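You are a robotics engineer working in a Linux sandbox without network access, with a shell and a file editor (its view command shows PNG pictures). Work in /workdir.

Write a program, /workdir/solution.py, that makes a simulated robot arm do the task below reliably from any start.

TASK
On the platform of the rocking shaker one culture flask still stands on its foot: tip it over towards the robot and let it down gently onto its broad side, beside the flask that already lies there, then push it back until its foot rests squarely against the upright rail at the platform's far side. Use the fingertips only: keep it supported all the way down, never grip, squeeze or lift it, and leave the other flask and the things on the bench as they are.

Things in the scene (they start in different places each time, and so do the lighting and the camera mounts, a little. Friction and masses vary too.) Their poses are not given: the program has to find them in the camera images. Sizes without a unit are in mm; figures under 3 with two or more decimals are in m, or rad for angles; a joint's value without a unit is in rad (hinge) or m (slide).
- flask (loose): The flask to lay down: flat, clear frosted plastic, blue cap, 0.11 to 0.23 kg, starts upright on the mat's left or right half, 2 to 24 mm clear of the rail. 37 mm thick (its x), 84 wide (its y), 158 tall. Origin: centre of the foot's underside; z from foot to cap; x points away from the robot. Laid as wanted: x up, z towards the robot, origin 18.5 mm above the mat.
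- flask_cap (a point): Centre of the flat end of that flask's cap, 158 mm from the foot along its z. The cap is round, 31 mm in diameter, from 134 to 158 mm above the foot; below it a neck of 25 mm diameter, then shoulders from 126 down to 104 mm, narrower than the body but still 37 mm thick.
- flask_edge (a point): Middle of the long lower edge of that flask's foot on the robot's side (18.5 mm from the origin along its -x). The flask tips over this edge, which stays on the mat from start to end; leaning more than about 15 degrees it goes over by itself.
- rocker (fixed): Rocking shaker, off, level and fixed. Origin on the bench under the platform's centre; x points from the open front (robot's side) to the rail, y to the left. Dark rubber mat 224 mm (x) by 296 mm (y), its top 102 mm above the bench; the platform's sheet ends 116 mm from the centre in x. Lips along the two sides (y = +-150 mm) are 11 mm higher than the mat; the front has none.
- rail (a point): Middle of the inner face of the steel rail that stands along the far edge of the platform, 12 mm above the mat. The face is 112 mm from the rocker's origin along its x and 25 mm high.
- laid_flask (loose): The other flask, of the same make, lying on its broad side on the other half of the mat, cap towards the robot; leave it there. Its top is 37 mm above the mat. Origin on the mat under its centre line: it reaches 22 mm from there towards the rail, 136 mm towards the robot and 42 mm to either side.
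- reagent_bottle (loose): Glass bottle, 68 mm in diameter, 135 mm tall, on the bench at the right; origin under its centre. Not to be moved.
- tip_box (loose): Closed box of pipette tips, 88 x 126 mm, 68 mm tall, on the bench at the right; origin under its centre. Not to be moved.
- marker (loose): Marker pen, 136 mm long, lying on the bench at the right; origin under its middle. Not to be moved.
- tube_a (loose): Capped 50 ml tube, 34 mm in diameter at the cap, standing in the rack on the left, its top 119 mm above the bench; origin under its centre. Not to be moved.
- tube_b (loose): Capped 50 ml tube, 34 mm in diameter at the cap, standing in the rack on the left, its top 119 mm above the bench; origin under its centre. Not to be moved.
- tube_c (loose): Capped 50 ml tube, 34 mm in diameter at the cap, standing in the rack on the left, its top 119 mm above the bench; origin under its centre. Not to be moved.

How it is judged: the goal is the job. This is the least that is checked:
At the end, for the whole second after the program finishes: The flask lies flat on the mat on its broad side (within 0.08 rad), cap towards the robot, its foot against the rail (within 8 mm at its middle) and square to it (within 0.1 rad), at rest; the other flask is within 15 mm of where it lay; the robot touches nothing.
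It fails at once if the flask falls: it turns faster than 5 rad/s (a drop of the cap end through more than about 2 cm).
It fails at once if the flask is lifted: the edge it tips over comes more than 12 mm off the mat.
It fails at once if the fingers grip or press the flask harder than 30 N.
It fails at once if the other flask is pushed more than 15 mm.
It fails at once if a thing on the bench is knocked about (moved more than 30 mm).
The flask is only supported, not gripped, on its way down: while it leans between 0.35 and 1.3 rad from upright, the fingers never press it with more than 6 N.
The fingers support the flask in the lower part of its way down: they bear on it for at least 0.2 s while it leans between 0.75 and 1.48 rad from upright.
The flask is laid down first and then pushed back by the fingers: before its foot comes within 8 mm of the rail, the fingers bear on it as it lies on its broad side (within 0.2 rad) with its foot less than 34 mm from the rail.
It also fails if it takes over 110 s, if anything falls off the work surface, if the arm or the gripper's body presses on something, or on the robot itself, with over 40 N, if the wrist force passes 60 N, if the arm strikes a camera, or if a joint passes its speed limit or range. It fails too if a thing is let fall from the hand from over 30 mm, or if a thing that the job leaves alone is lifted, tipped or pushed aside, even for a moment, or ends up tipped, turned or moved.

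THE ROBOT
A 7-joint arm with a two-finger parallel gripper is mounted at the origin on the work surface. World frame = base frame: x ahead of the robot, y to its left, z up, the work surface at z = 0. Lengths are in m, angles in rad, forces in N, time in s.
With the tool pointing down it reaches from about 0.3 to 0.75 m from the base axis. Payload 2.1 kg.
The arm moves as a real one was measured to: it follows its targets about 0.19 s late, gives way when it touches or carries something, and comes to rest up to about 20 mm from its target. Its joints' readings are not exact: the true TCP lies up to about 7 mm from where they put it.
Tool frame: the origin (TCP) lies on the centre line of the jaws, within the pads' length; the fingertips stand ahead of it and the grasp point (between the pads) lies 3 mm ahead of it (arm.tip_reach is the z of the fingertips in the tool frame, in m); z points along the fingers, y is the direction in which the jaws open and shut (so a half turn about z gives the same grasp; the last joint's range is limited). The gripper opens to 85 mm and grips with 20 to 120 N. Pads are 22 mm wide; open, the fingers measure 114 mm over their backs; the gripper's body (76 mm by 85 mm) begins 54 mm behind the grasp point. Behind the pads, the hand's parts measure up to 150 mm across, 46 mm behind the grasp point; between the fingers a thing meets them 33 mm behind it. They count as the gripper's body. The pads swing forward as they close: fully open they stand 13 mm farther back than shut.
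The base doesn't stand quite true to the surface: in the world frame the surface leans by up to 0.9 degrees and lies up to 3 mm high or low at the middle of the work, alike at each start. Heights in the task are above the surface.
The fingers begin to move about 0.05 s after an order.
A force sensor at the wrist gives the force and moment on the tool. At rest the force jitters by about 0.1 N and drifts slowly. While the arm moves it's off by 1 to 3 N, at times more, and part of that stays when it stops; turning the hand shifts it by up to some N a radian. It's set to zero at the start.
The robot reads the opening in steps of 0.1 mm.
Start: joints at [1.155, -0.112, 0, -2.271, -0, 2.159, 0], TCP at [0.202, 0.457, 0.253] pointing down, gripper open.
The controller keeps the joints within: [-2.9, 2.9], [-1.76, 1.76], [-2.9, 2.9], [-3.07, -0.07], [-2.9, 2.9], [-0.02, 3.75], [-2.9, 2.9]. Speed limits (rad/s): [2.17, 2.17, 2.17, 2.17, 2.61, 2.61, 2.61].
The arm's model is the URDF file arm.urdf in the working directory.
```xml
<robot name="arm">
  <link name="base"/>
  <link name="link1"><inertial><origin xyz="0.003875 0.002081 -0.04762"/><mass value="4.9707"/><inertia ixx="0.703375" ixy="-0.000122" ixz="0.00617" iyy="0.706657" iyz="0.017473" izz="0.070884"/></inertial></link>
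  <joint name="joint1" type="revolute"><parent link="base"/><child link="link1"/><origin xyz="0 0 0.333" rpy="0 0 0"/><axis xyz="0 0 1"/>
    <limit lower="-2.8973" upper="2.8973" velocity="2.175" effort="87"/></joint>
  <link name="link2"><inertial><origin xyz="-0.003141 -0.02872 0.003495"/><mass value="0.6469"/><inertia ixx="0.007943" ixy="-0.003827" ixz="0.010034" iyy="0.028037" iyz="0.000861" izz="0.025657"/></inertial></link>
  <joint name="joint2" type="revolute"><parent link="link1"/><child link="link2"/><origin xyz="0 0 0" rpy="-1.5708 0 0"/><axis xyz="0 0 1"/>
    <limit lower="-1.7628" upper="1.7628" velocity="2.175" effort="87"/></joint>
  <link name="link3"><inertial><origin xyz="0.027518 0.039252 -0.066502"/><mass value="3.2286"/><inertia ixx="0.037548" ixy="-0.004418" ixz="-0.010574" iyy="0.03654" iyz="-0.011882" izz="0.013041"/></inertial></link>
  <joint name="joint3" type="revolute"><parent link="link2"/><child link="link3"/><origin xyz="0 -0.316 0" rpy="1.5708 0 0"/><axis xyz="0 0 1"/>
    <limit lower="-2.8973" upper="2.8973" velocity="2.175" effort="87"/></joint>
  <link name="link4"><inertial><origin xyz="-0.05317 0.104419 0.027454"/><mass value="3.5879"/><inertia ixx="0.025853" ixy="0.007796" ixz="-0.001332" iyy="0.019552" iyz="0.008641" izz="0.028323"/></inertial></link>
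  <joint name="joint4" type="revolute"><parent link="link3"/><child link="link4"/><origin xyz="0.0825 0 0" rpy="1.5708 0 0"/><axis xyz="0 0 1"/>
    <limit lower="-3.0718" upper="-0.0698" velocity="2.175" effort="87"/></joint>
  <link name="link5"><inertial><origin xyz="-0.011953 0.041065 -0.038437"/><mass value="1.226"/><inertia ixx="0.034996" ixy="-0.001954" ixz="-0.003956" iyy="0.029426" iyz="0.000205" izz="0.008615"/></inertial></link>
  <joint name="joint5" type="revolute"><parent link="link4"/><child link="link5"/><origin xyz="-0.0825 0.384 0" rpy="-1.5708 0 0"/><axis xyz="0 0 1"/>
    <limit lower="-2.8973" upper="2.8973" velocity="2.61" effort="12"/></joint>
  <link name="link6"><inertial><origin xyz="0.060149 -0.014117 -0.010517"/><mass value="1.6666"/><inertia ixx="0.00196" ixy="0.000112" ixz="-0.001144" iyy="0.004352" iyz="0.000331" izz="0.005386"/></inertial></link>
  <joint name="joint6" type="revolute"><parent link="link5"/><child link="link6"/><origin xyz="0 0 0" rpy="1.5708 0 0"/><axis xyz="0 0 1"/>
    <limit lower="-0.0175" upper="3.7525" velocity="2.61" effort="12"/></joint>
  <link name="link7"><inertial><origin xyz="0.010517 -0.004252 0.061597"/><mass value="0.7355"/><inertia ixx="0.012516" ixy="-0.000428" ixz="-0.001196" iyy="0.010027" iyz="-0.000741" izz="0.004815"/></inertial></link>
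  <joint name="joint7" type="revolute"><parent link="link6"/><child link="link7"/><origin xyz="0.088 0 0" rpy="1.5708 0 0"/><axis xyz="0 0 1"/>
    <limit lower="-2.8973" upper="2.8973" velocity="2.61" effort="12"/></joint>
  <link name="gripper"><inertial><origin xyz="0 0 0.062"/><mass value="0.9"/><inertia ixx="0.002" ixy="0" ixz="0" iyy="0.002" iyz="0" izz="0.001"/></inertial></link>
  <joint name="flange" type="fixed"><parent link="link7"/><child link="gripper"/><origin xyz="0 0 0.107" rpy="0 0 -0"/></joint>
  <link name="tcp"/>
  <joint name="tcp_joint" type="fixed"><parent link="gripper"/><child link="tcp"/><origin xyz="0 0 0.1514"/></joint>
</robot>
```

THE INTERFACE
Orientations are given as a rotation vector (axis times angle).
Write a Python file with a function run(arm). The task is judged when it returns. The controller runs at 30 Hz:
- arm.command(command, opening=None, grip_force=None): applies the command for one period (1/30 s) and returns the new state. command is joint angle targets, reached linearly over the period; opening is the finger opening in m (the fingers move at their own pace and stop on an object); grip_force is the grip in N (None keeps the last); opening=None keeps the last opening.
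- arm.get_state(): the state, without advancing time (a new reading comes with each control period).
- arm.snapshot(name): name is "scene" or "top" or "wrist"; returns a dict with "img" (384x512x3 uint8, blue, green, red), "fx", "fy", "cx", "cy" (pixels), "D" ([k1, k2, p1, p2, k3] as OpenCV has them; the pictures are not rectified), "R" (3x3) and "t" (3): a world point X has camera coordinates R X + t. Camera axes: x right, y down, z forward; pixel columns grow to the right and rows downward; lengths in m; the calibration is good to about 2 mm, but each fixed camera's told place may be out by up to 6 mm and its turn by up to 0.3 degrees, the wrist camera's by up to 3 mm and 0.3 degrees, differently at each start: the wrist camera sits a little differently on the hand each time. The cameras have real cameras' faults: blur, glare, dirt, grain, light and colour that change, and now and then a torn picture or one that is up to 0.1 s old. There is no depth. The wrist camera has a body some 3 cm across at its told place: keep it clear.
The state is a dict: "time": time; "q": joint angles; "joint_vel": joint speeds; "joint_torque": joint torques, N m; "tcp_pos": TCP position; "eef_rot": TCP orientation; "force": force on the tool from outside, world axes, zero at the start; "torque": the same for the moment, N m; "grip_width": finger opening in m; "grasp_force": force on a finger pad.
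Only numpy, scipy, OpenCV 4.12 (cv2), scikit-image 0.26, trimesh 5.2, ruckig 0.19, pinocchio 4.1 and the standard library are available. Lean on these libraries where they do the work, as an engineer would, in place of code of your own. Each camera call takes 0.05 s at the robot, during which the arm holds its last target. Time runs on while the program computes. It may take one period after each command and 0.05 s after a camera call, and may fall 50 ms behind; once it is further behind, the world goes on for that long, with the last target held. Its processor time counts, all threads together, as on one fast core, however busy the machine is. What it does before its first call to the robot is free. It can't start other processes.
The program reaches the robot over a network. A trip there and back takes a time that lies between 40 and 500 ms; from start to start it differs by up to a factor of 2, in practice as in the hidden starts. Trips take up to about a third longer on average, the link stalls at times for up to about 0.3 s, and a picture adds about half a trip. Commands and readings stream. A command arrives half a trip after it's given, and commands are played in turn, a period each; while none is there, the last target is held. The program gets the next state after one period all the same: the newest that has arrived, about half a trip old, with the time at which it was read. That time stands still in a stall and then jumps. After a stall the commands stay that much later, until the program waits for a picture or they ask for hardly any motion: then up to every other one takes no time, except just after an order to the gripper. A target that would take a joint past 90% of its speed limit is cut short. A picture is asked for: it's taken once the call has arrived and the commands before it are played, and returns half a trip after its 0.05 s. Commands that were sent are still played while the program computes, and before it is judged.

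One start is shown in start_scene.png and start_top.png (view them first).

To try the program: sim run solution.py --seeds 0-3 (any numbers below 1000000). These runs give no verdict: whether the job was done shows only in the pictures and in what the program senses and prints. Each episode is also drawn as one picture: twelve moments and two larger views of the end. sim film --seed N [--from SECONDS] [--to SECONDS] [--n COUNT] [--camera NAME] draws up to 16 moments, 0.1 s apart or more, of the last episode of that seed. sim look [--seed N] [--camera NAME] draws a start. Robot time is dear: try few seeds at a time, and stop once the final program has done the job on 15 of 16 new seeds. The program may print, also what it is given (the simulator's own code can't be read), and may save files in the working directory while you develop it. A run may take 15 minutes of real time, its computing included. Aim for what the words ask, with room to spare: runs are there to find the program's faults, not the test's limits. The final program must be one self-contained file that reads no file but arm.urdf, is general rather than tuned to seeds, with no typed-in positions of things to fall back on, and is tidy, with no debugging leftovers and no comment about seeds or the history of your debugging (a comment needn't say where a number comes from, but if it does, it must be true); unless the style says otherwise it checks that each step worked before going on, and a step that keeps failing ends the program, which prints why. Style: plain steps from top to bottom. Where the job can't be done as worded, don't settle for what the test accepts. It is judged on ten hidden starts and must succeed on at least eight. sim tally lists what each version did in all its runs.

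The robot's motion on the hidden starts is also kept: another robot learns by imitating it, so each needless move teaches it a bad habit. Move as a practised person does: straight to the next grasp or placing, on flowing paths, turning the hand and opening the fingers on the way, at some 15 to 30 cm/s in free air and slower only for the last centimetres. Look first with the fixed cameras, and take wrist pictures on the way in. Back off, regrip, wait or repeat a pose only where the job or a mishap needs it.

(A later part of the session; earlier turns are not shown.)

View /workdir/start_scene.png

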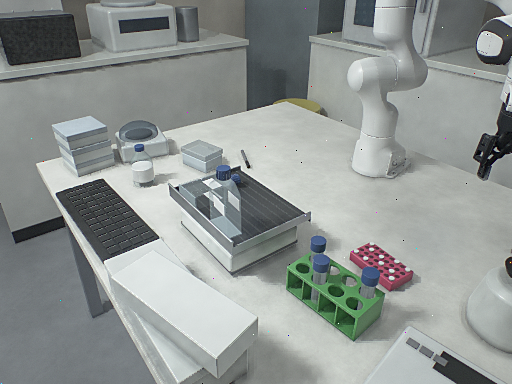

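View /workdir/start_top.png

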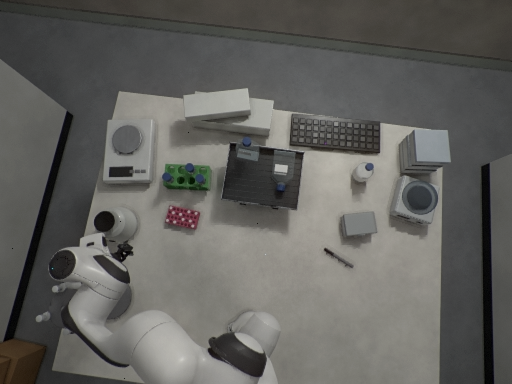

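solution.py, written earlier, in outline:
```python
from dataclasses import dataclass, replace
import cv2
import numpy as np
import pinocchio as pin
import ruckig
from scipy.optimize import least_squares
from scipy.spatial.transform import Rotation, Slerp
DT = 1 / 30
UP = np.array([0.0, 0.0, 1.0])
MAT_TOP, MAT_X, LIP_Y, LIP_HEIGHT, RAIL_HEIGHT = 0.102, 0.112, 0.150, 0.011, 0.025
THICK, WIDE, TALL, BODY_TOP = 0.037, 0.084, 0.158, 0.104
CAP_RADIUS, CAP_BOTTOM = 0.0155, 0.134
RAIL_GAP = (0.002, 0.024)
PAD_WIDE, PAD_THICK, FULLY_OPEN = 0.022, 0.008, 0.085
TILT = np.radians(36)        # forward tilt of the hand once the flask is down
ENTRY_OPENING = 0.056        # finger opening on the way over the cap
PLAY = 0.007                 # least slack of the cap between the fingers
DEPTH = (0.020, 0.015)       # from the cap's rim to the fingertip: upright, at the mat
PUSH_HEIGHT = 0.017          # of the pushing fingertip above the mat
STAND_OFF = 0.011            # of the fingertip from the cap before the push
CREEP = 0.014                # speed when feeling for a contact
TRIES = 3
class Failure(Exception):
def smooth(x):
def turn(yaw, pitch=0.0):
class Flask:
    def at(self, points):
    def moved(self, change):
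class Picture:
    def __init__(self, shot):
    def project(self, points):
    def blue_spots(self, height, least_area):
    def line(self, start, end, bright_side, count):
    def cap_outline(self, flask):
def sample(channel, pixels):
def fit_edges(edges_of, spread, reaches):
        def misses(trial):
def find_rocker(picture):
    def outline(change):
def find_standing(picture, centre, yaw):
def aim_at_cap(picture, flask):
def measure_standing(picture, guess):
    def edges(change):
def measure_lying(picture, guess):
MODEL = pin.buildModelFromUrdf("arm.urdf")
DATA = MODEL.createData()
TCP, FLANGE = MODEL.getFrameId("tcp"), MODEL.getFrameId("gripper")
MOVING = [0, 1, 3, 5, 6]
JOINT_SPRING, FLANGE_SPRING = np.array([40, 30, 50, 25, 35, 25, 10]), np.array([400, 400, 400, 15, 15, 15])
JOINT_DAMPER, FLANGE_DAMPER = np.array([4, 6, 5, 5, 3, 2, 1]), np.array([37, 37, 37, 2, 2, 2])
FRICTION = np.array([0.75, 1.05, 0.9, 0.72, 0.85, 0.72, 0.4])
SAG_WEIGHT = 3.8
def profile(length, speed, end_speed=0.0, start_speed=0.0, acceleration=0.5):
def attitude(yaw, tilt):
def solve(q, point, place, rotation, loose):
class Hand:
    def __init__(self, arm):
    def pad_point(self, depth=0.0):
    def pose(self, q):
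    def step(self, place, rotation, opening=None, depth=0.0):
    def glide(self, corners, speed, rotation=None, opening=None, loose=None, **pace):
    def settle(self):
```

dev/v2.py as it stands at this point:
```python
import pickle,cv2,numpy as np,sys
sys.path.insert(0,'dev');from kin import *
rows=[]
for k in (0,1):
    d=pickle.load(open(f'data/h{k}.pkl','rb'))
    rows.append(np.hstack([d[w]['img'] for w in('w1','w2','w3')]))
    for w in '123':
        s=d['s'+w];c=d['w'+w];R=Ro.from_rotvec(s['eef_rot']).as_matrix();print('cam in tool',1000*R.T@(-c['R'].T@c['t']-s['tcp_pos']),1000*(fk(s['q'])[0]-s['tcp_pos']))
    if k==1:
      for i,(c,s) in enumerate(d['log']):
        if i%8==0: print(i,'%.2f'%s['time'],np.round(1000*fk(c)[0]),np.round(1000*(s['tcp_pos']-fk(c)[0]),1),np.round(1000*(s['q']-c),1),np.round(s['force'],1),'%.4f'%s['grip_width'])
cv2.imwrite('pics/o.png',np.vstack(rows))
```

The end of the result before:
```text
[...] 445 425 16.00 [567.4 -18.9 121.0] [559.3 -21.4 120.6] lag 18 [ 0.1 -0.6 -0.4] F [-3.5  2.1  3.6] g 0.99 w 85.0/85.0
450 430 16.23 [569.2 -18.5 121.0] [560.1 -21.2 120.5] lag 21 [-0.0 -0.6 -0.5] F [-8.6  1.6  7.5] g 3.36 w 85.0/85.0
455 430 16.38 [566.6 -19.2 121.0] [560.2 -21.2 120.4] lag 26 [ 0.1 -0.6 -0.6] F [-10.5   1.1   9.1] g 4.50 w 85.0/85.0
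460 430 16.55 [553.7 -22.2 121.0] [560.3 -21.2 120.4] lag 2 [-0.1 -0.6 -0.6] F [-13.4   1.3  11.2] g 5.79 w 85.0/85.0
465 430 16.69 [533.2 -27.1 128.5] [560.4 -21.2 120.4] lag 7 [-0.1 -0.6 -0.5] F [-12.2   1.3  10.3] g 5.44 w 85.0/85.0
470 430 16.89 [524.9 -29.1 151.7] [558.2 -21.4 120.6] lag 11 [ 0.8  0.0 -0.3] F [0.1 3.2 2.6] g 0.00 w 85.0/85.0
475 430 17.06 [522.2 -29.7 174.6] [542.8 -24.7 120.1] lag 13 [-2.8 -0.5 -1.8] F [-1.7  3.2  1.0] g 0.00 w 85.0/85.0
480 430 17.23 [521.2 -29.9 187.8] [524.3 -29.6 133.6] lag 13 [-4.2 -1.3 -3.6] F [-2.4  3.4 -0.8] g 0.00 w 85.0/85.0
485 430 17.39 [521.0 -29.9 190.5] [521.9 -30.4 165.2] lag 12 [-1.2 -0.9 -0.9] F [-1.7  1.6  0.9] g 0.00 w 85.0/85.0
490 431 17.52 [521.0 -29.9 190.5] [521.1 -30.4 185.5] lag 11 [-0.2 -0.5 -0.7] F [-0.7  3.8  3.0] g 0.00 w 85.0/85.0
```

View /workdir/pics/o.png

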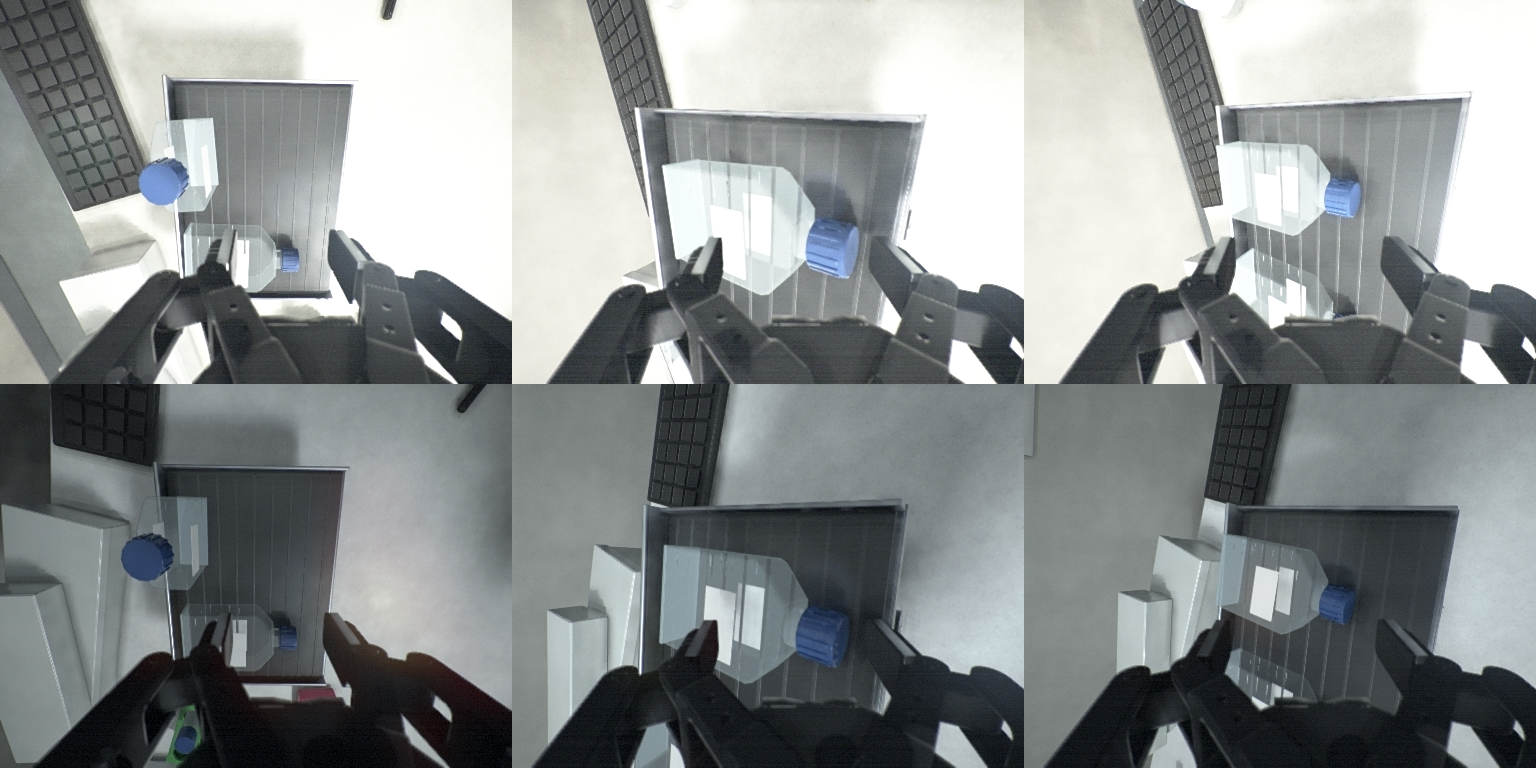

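```bash
cd /workdir; cat > dev/v5.py <<'E'
import pickle,cv2,numpy as np,sys
sys.path.insert(0,'.');sys.path.insert(0,'dev');import solution as S, v4
from numpy import array
from solution import Flask
from scipy.spatial.transform import Rotation as Ro
rows=[]
for n in sys.argv[1:]:
    d=pickle.load(open(f'data/r{n}.pkl','rb'));f0=eval(d['ev'][0][2])[2];f=eval(d['ev'][1][2]);g=eval(d['ev'][3][2])
    p=S.Picture(d['pics'][1][2]);print(S.measure_standing(p,f0),v4.last['s']);row=[v4.draw(d['pics'][1][2]['img'],4,80)]
    _,i,shot,st=d['pics'][2];p=S.Picture(shot);R=Ro.from_rotvec(st['eef_rot']).as_matrix()
    pads=[st['tcp_pos']+R@[x,s*y,z] for x in(-.011,.011) for s in(-1,1) for y in(.0425,.0505) for z in(.009,)]
    box=[[x,y,z] for x in(-.0185,.0185) for y in(-.042,.042) for z in np.linspace(0,.104,12)]+[[x,y,0] for x in(-.0185,.0185) for y in np.linspace(-.042,.042,12)]
    for h in (S.replace(g,edge=np.append(f.edge[:2],g.edge[2])),g):
        v4.last['e']=[p.cap_outline(h),(0,p.project(pads),0),(0,p.project(h.at(box)),0)];row.append(cv2.resize(v4.draw(shot['img'],4,130),(640,640),interpolation=cv2.INTER_AREA))
    rows.append(np.hstack(row))
cv2.imwrite('pics/o.png',np.vstack(rows))
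E
python3 dev/v5.py 7200 0895
```

View /workdir/pics/o.png

```text
Flask(edge=array([ 0.6416, -0.1114,  0.1033]), yaw=np.float64(-0.2001820919930379), lean=0.0) [0.94 1.   0.   0.8  0.  ]
Flask(edge=array([ 0.6691, -0.0093,  0.1058]), yaw=np.float64(0.18934272479449693), lean=0.0) [0.94 1.   0.   0.7  0.  ]
```

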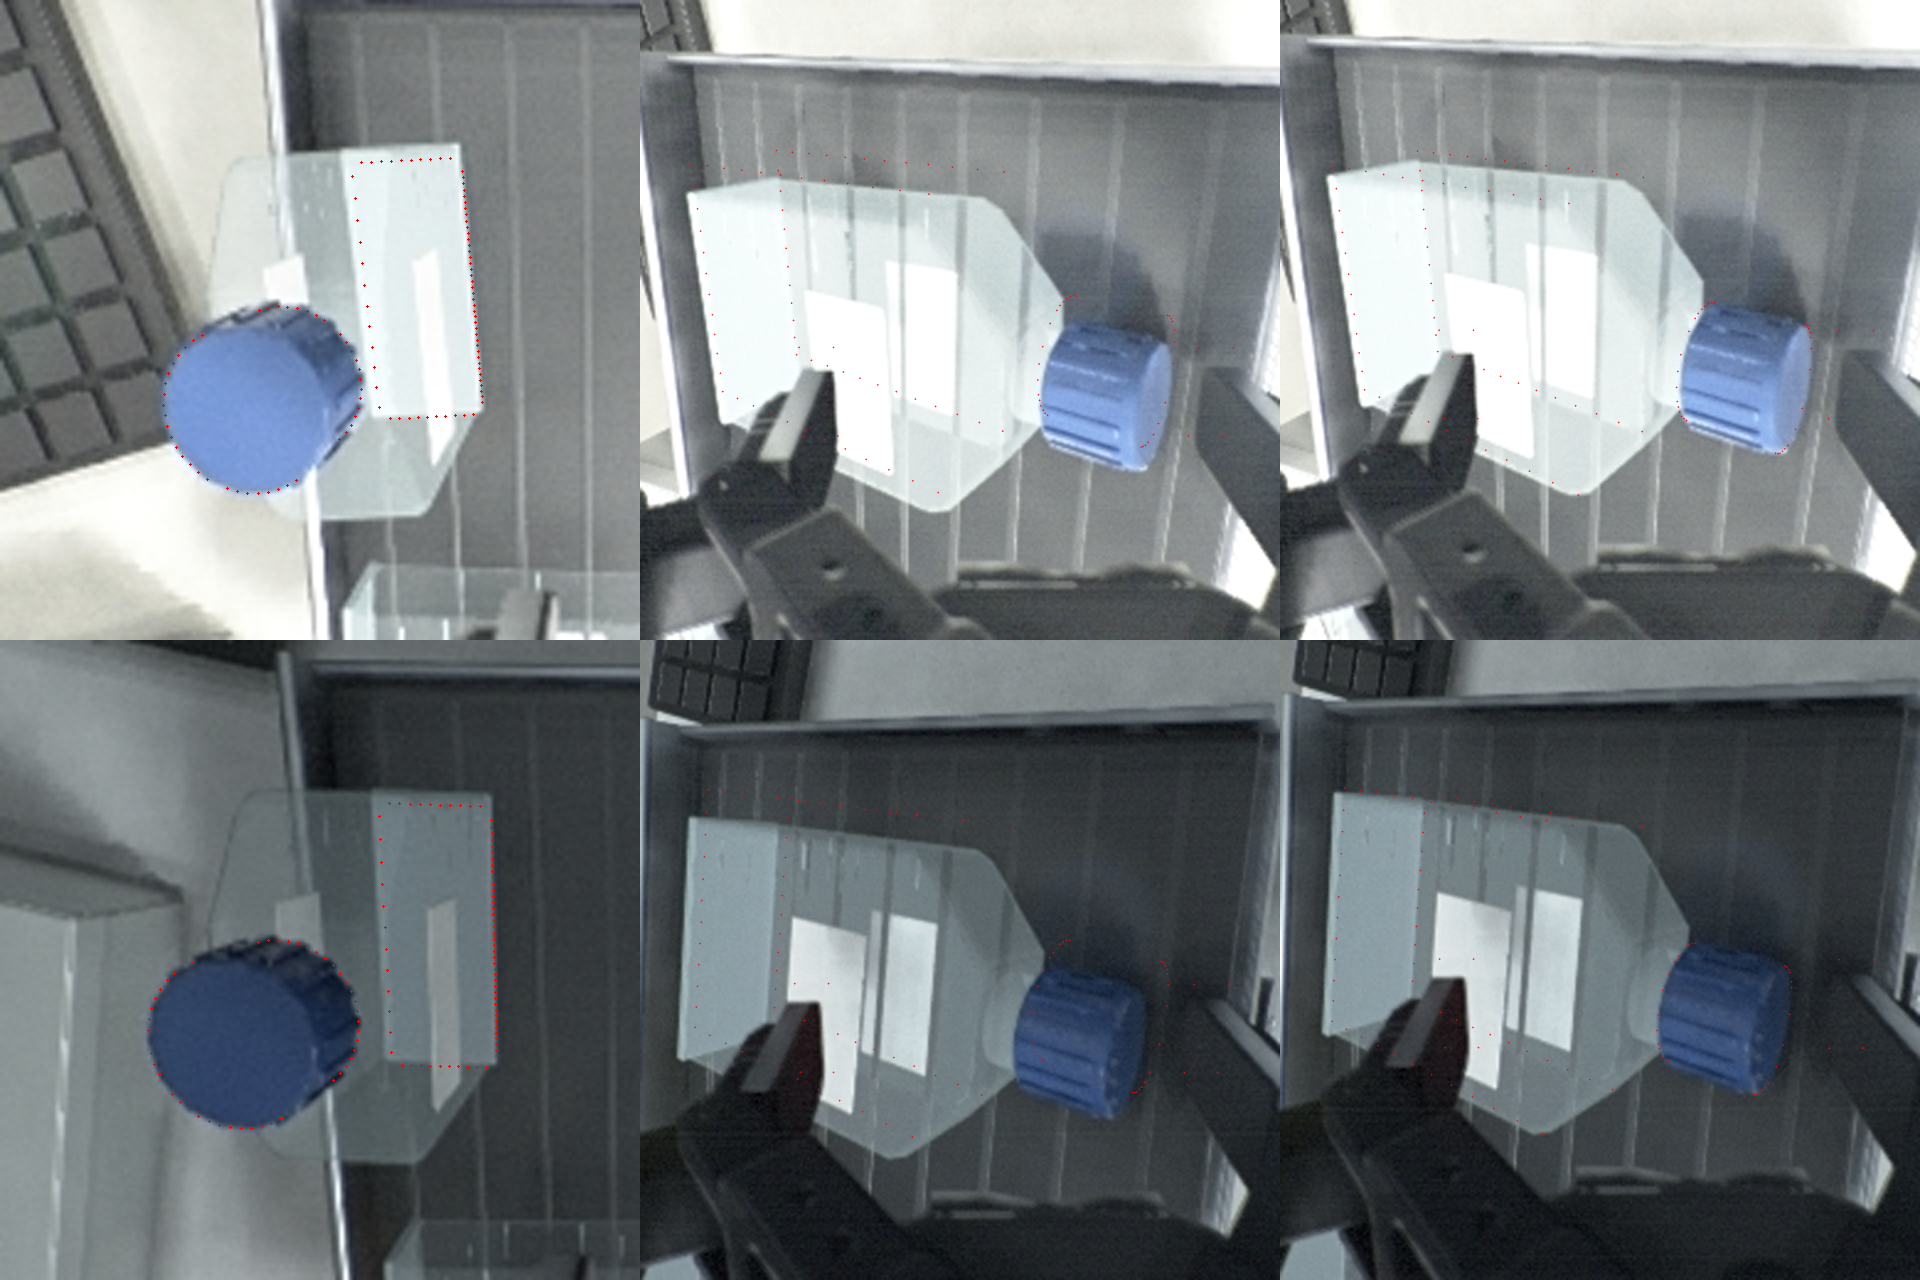

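```bash
cd /workdir; cat > dev/v6.py <<'E'
import pickle,cv2,numpy as np,sys
sys.path.insert(0,'.');import solution as S
from scipy.spatial.transform import Rotation as Ro
g=pickle.load(open('data/g0.pkl','rb'));items=[(g['wrist'],g['state'])]
for n in sys.argv[1:]:
    d=pickle.load(open(f'data/r{n}.pkl','rb'));items.append(d['pics'][-1][2:])
rows=[]
for shot,st in items:
    p=S.Picture(shot);R=Ro.from_rotvec(st['eef_rot']).as_matrix();k=6
    print(R.T@(p.eye-st['tcp_pos']),p.K[0,0],p.K[1,1])
    im=cv2.resize((255*(shot['img'][215:305,150:430]/255.)**.6).astype('u1'),None,fx=k,fy=k,interpolation=cv2.INTER_CUBIC)
    for s in(-1,1):
      for y in (.0427,.0507):
        P=p.project([st['tcp_pos']+R@[x,s*y,z] for x,z in((-.011,.009),(.011,.009),(.011,-.0285),(-.011,-.0285))])
        cv2.polylines(im,[np.int32((P-[150,215]+.5)*k)],True,(0,0,255),1)
    rows.append(im)
cv2.imwrite('pics/o.png',np.vstack(rows))
E
python3 dev/v6.py 7200 0895
```

View /workdir/pics/o.png

```text
[-0.06841861  0.01467892 -0.12101065] 245.65333333333334 258.7733333333333
[-0.06837894  0.01506638 -0.12153695] 245.65333333333334 258.7733333333333
[-0.06866042  0.01542136 -0.12151208] 245.65333333333334 258.7733333333333
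```

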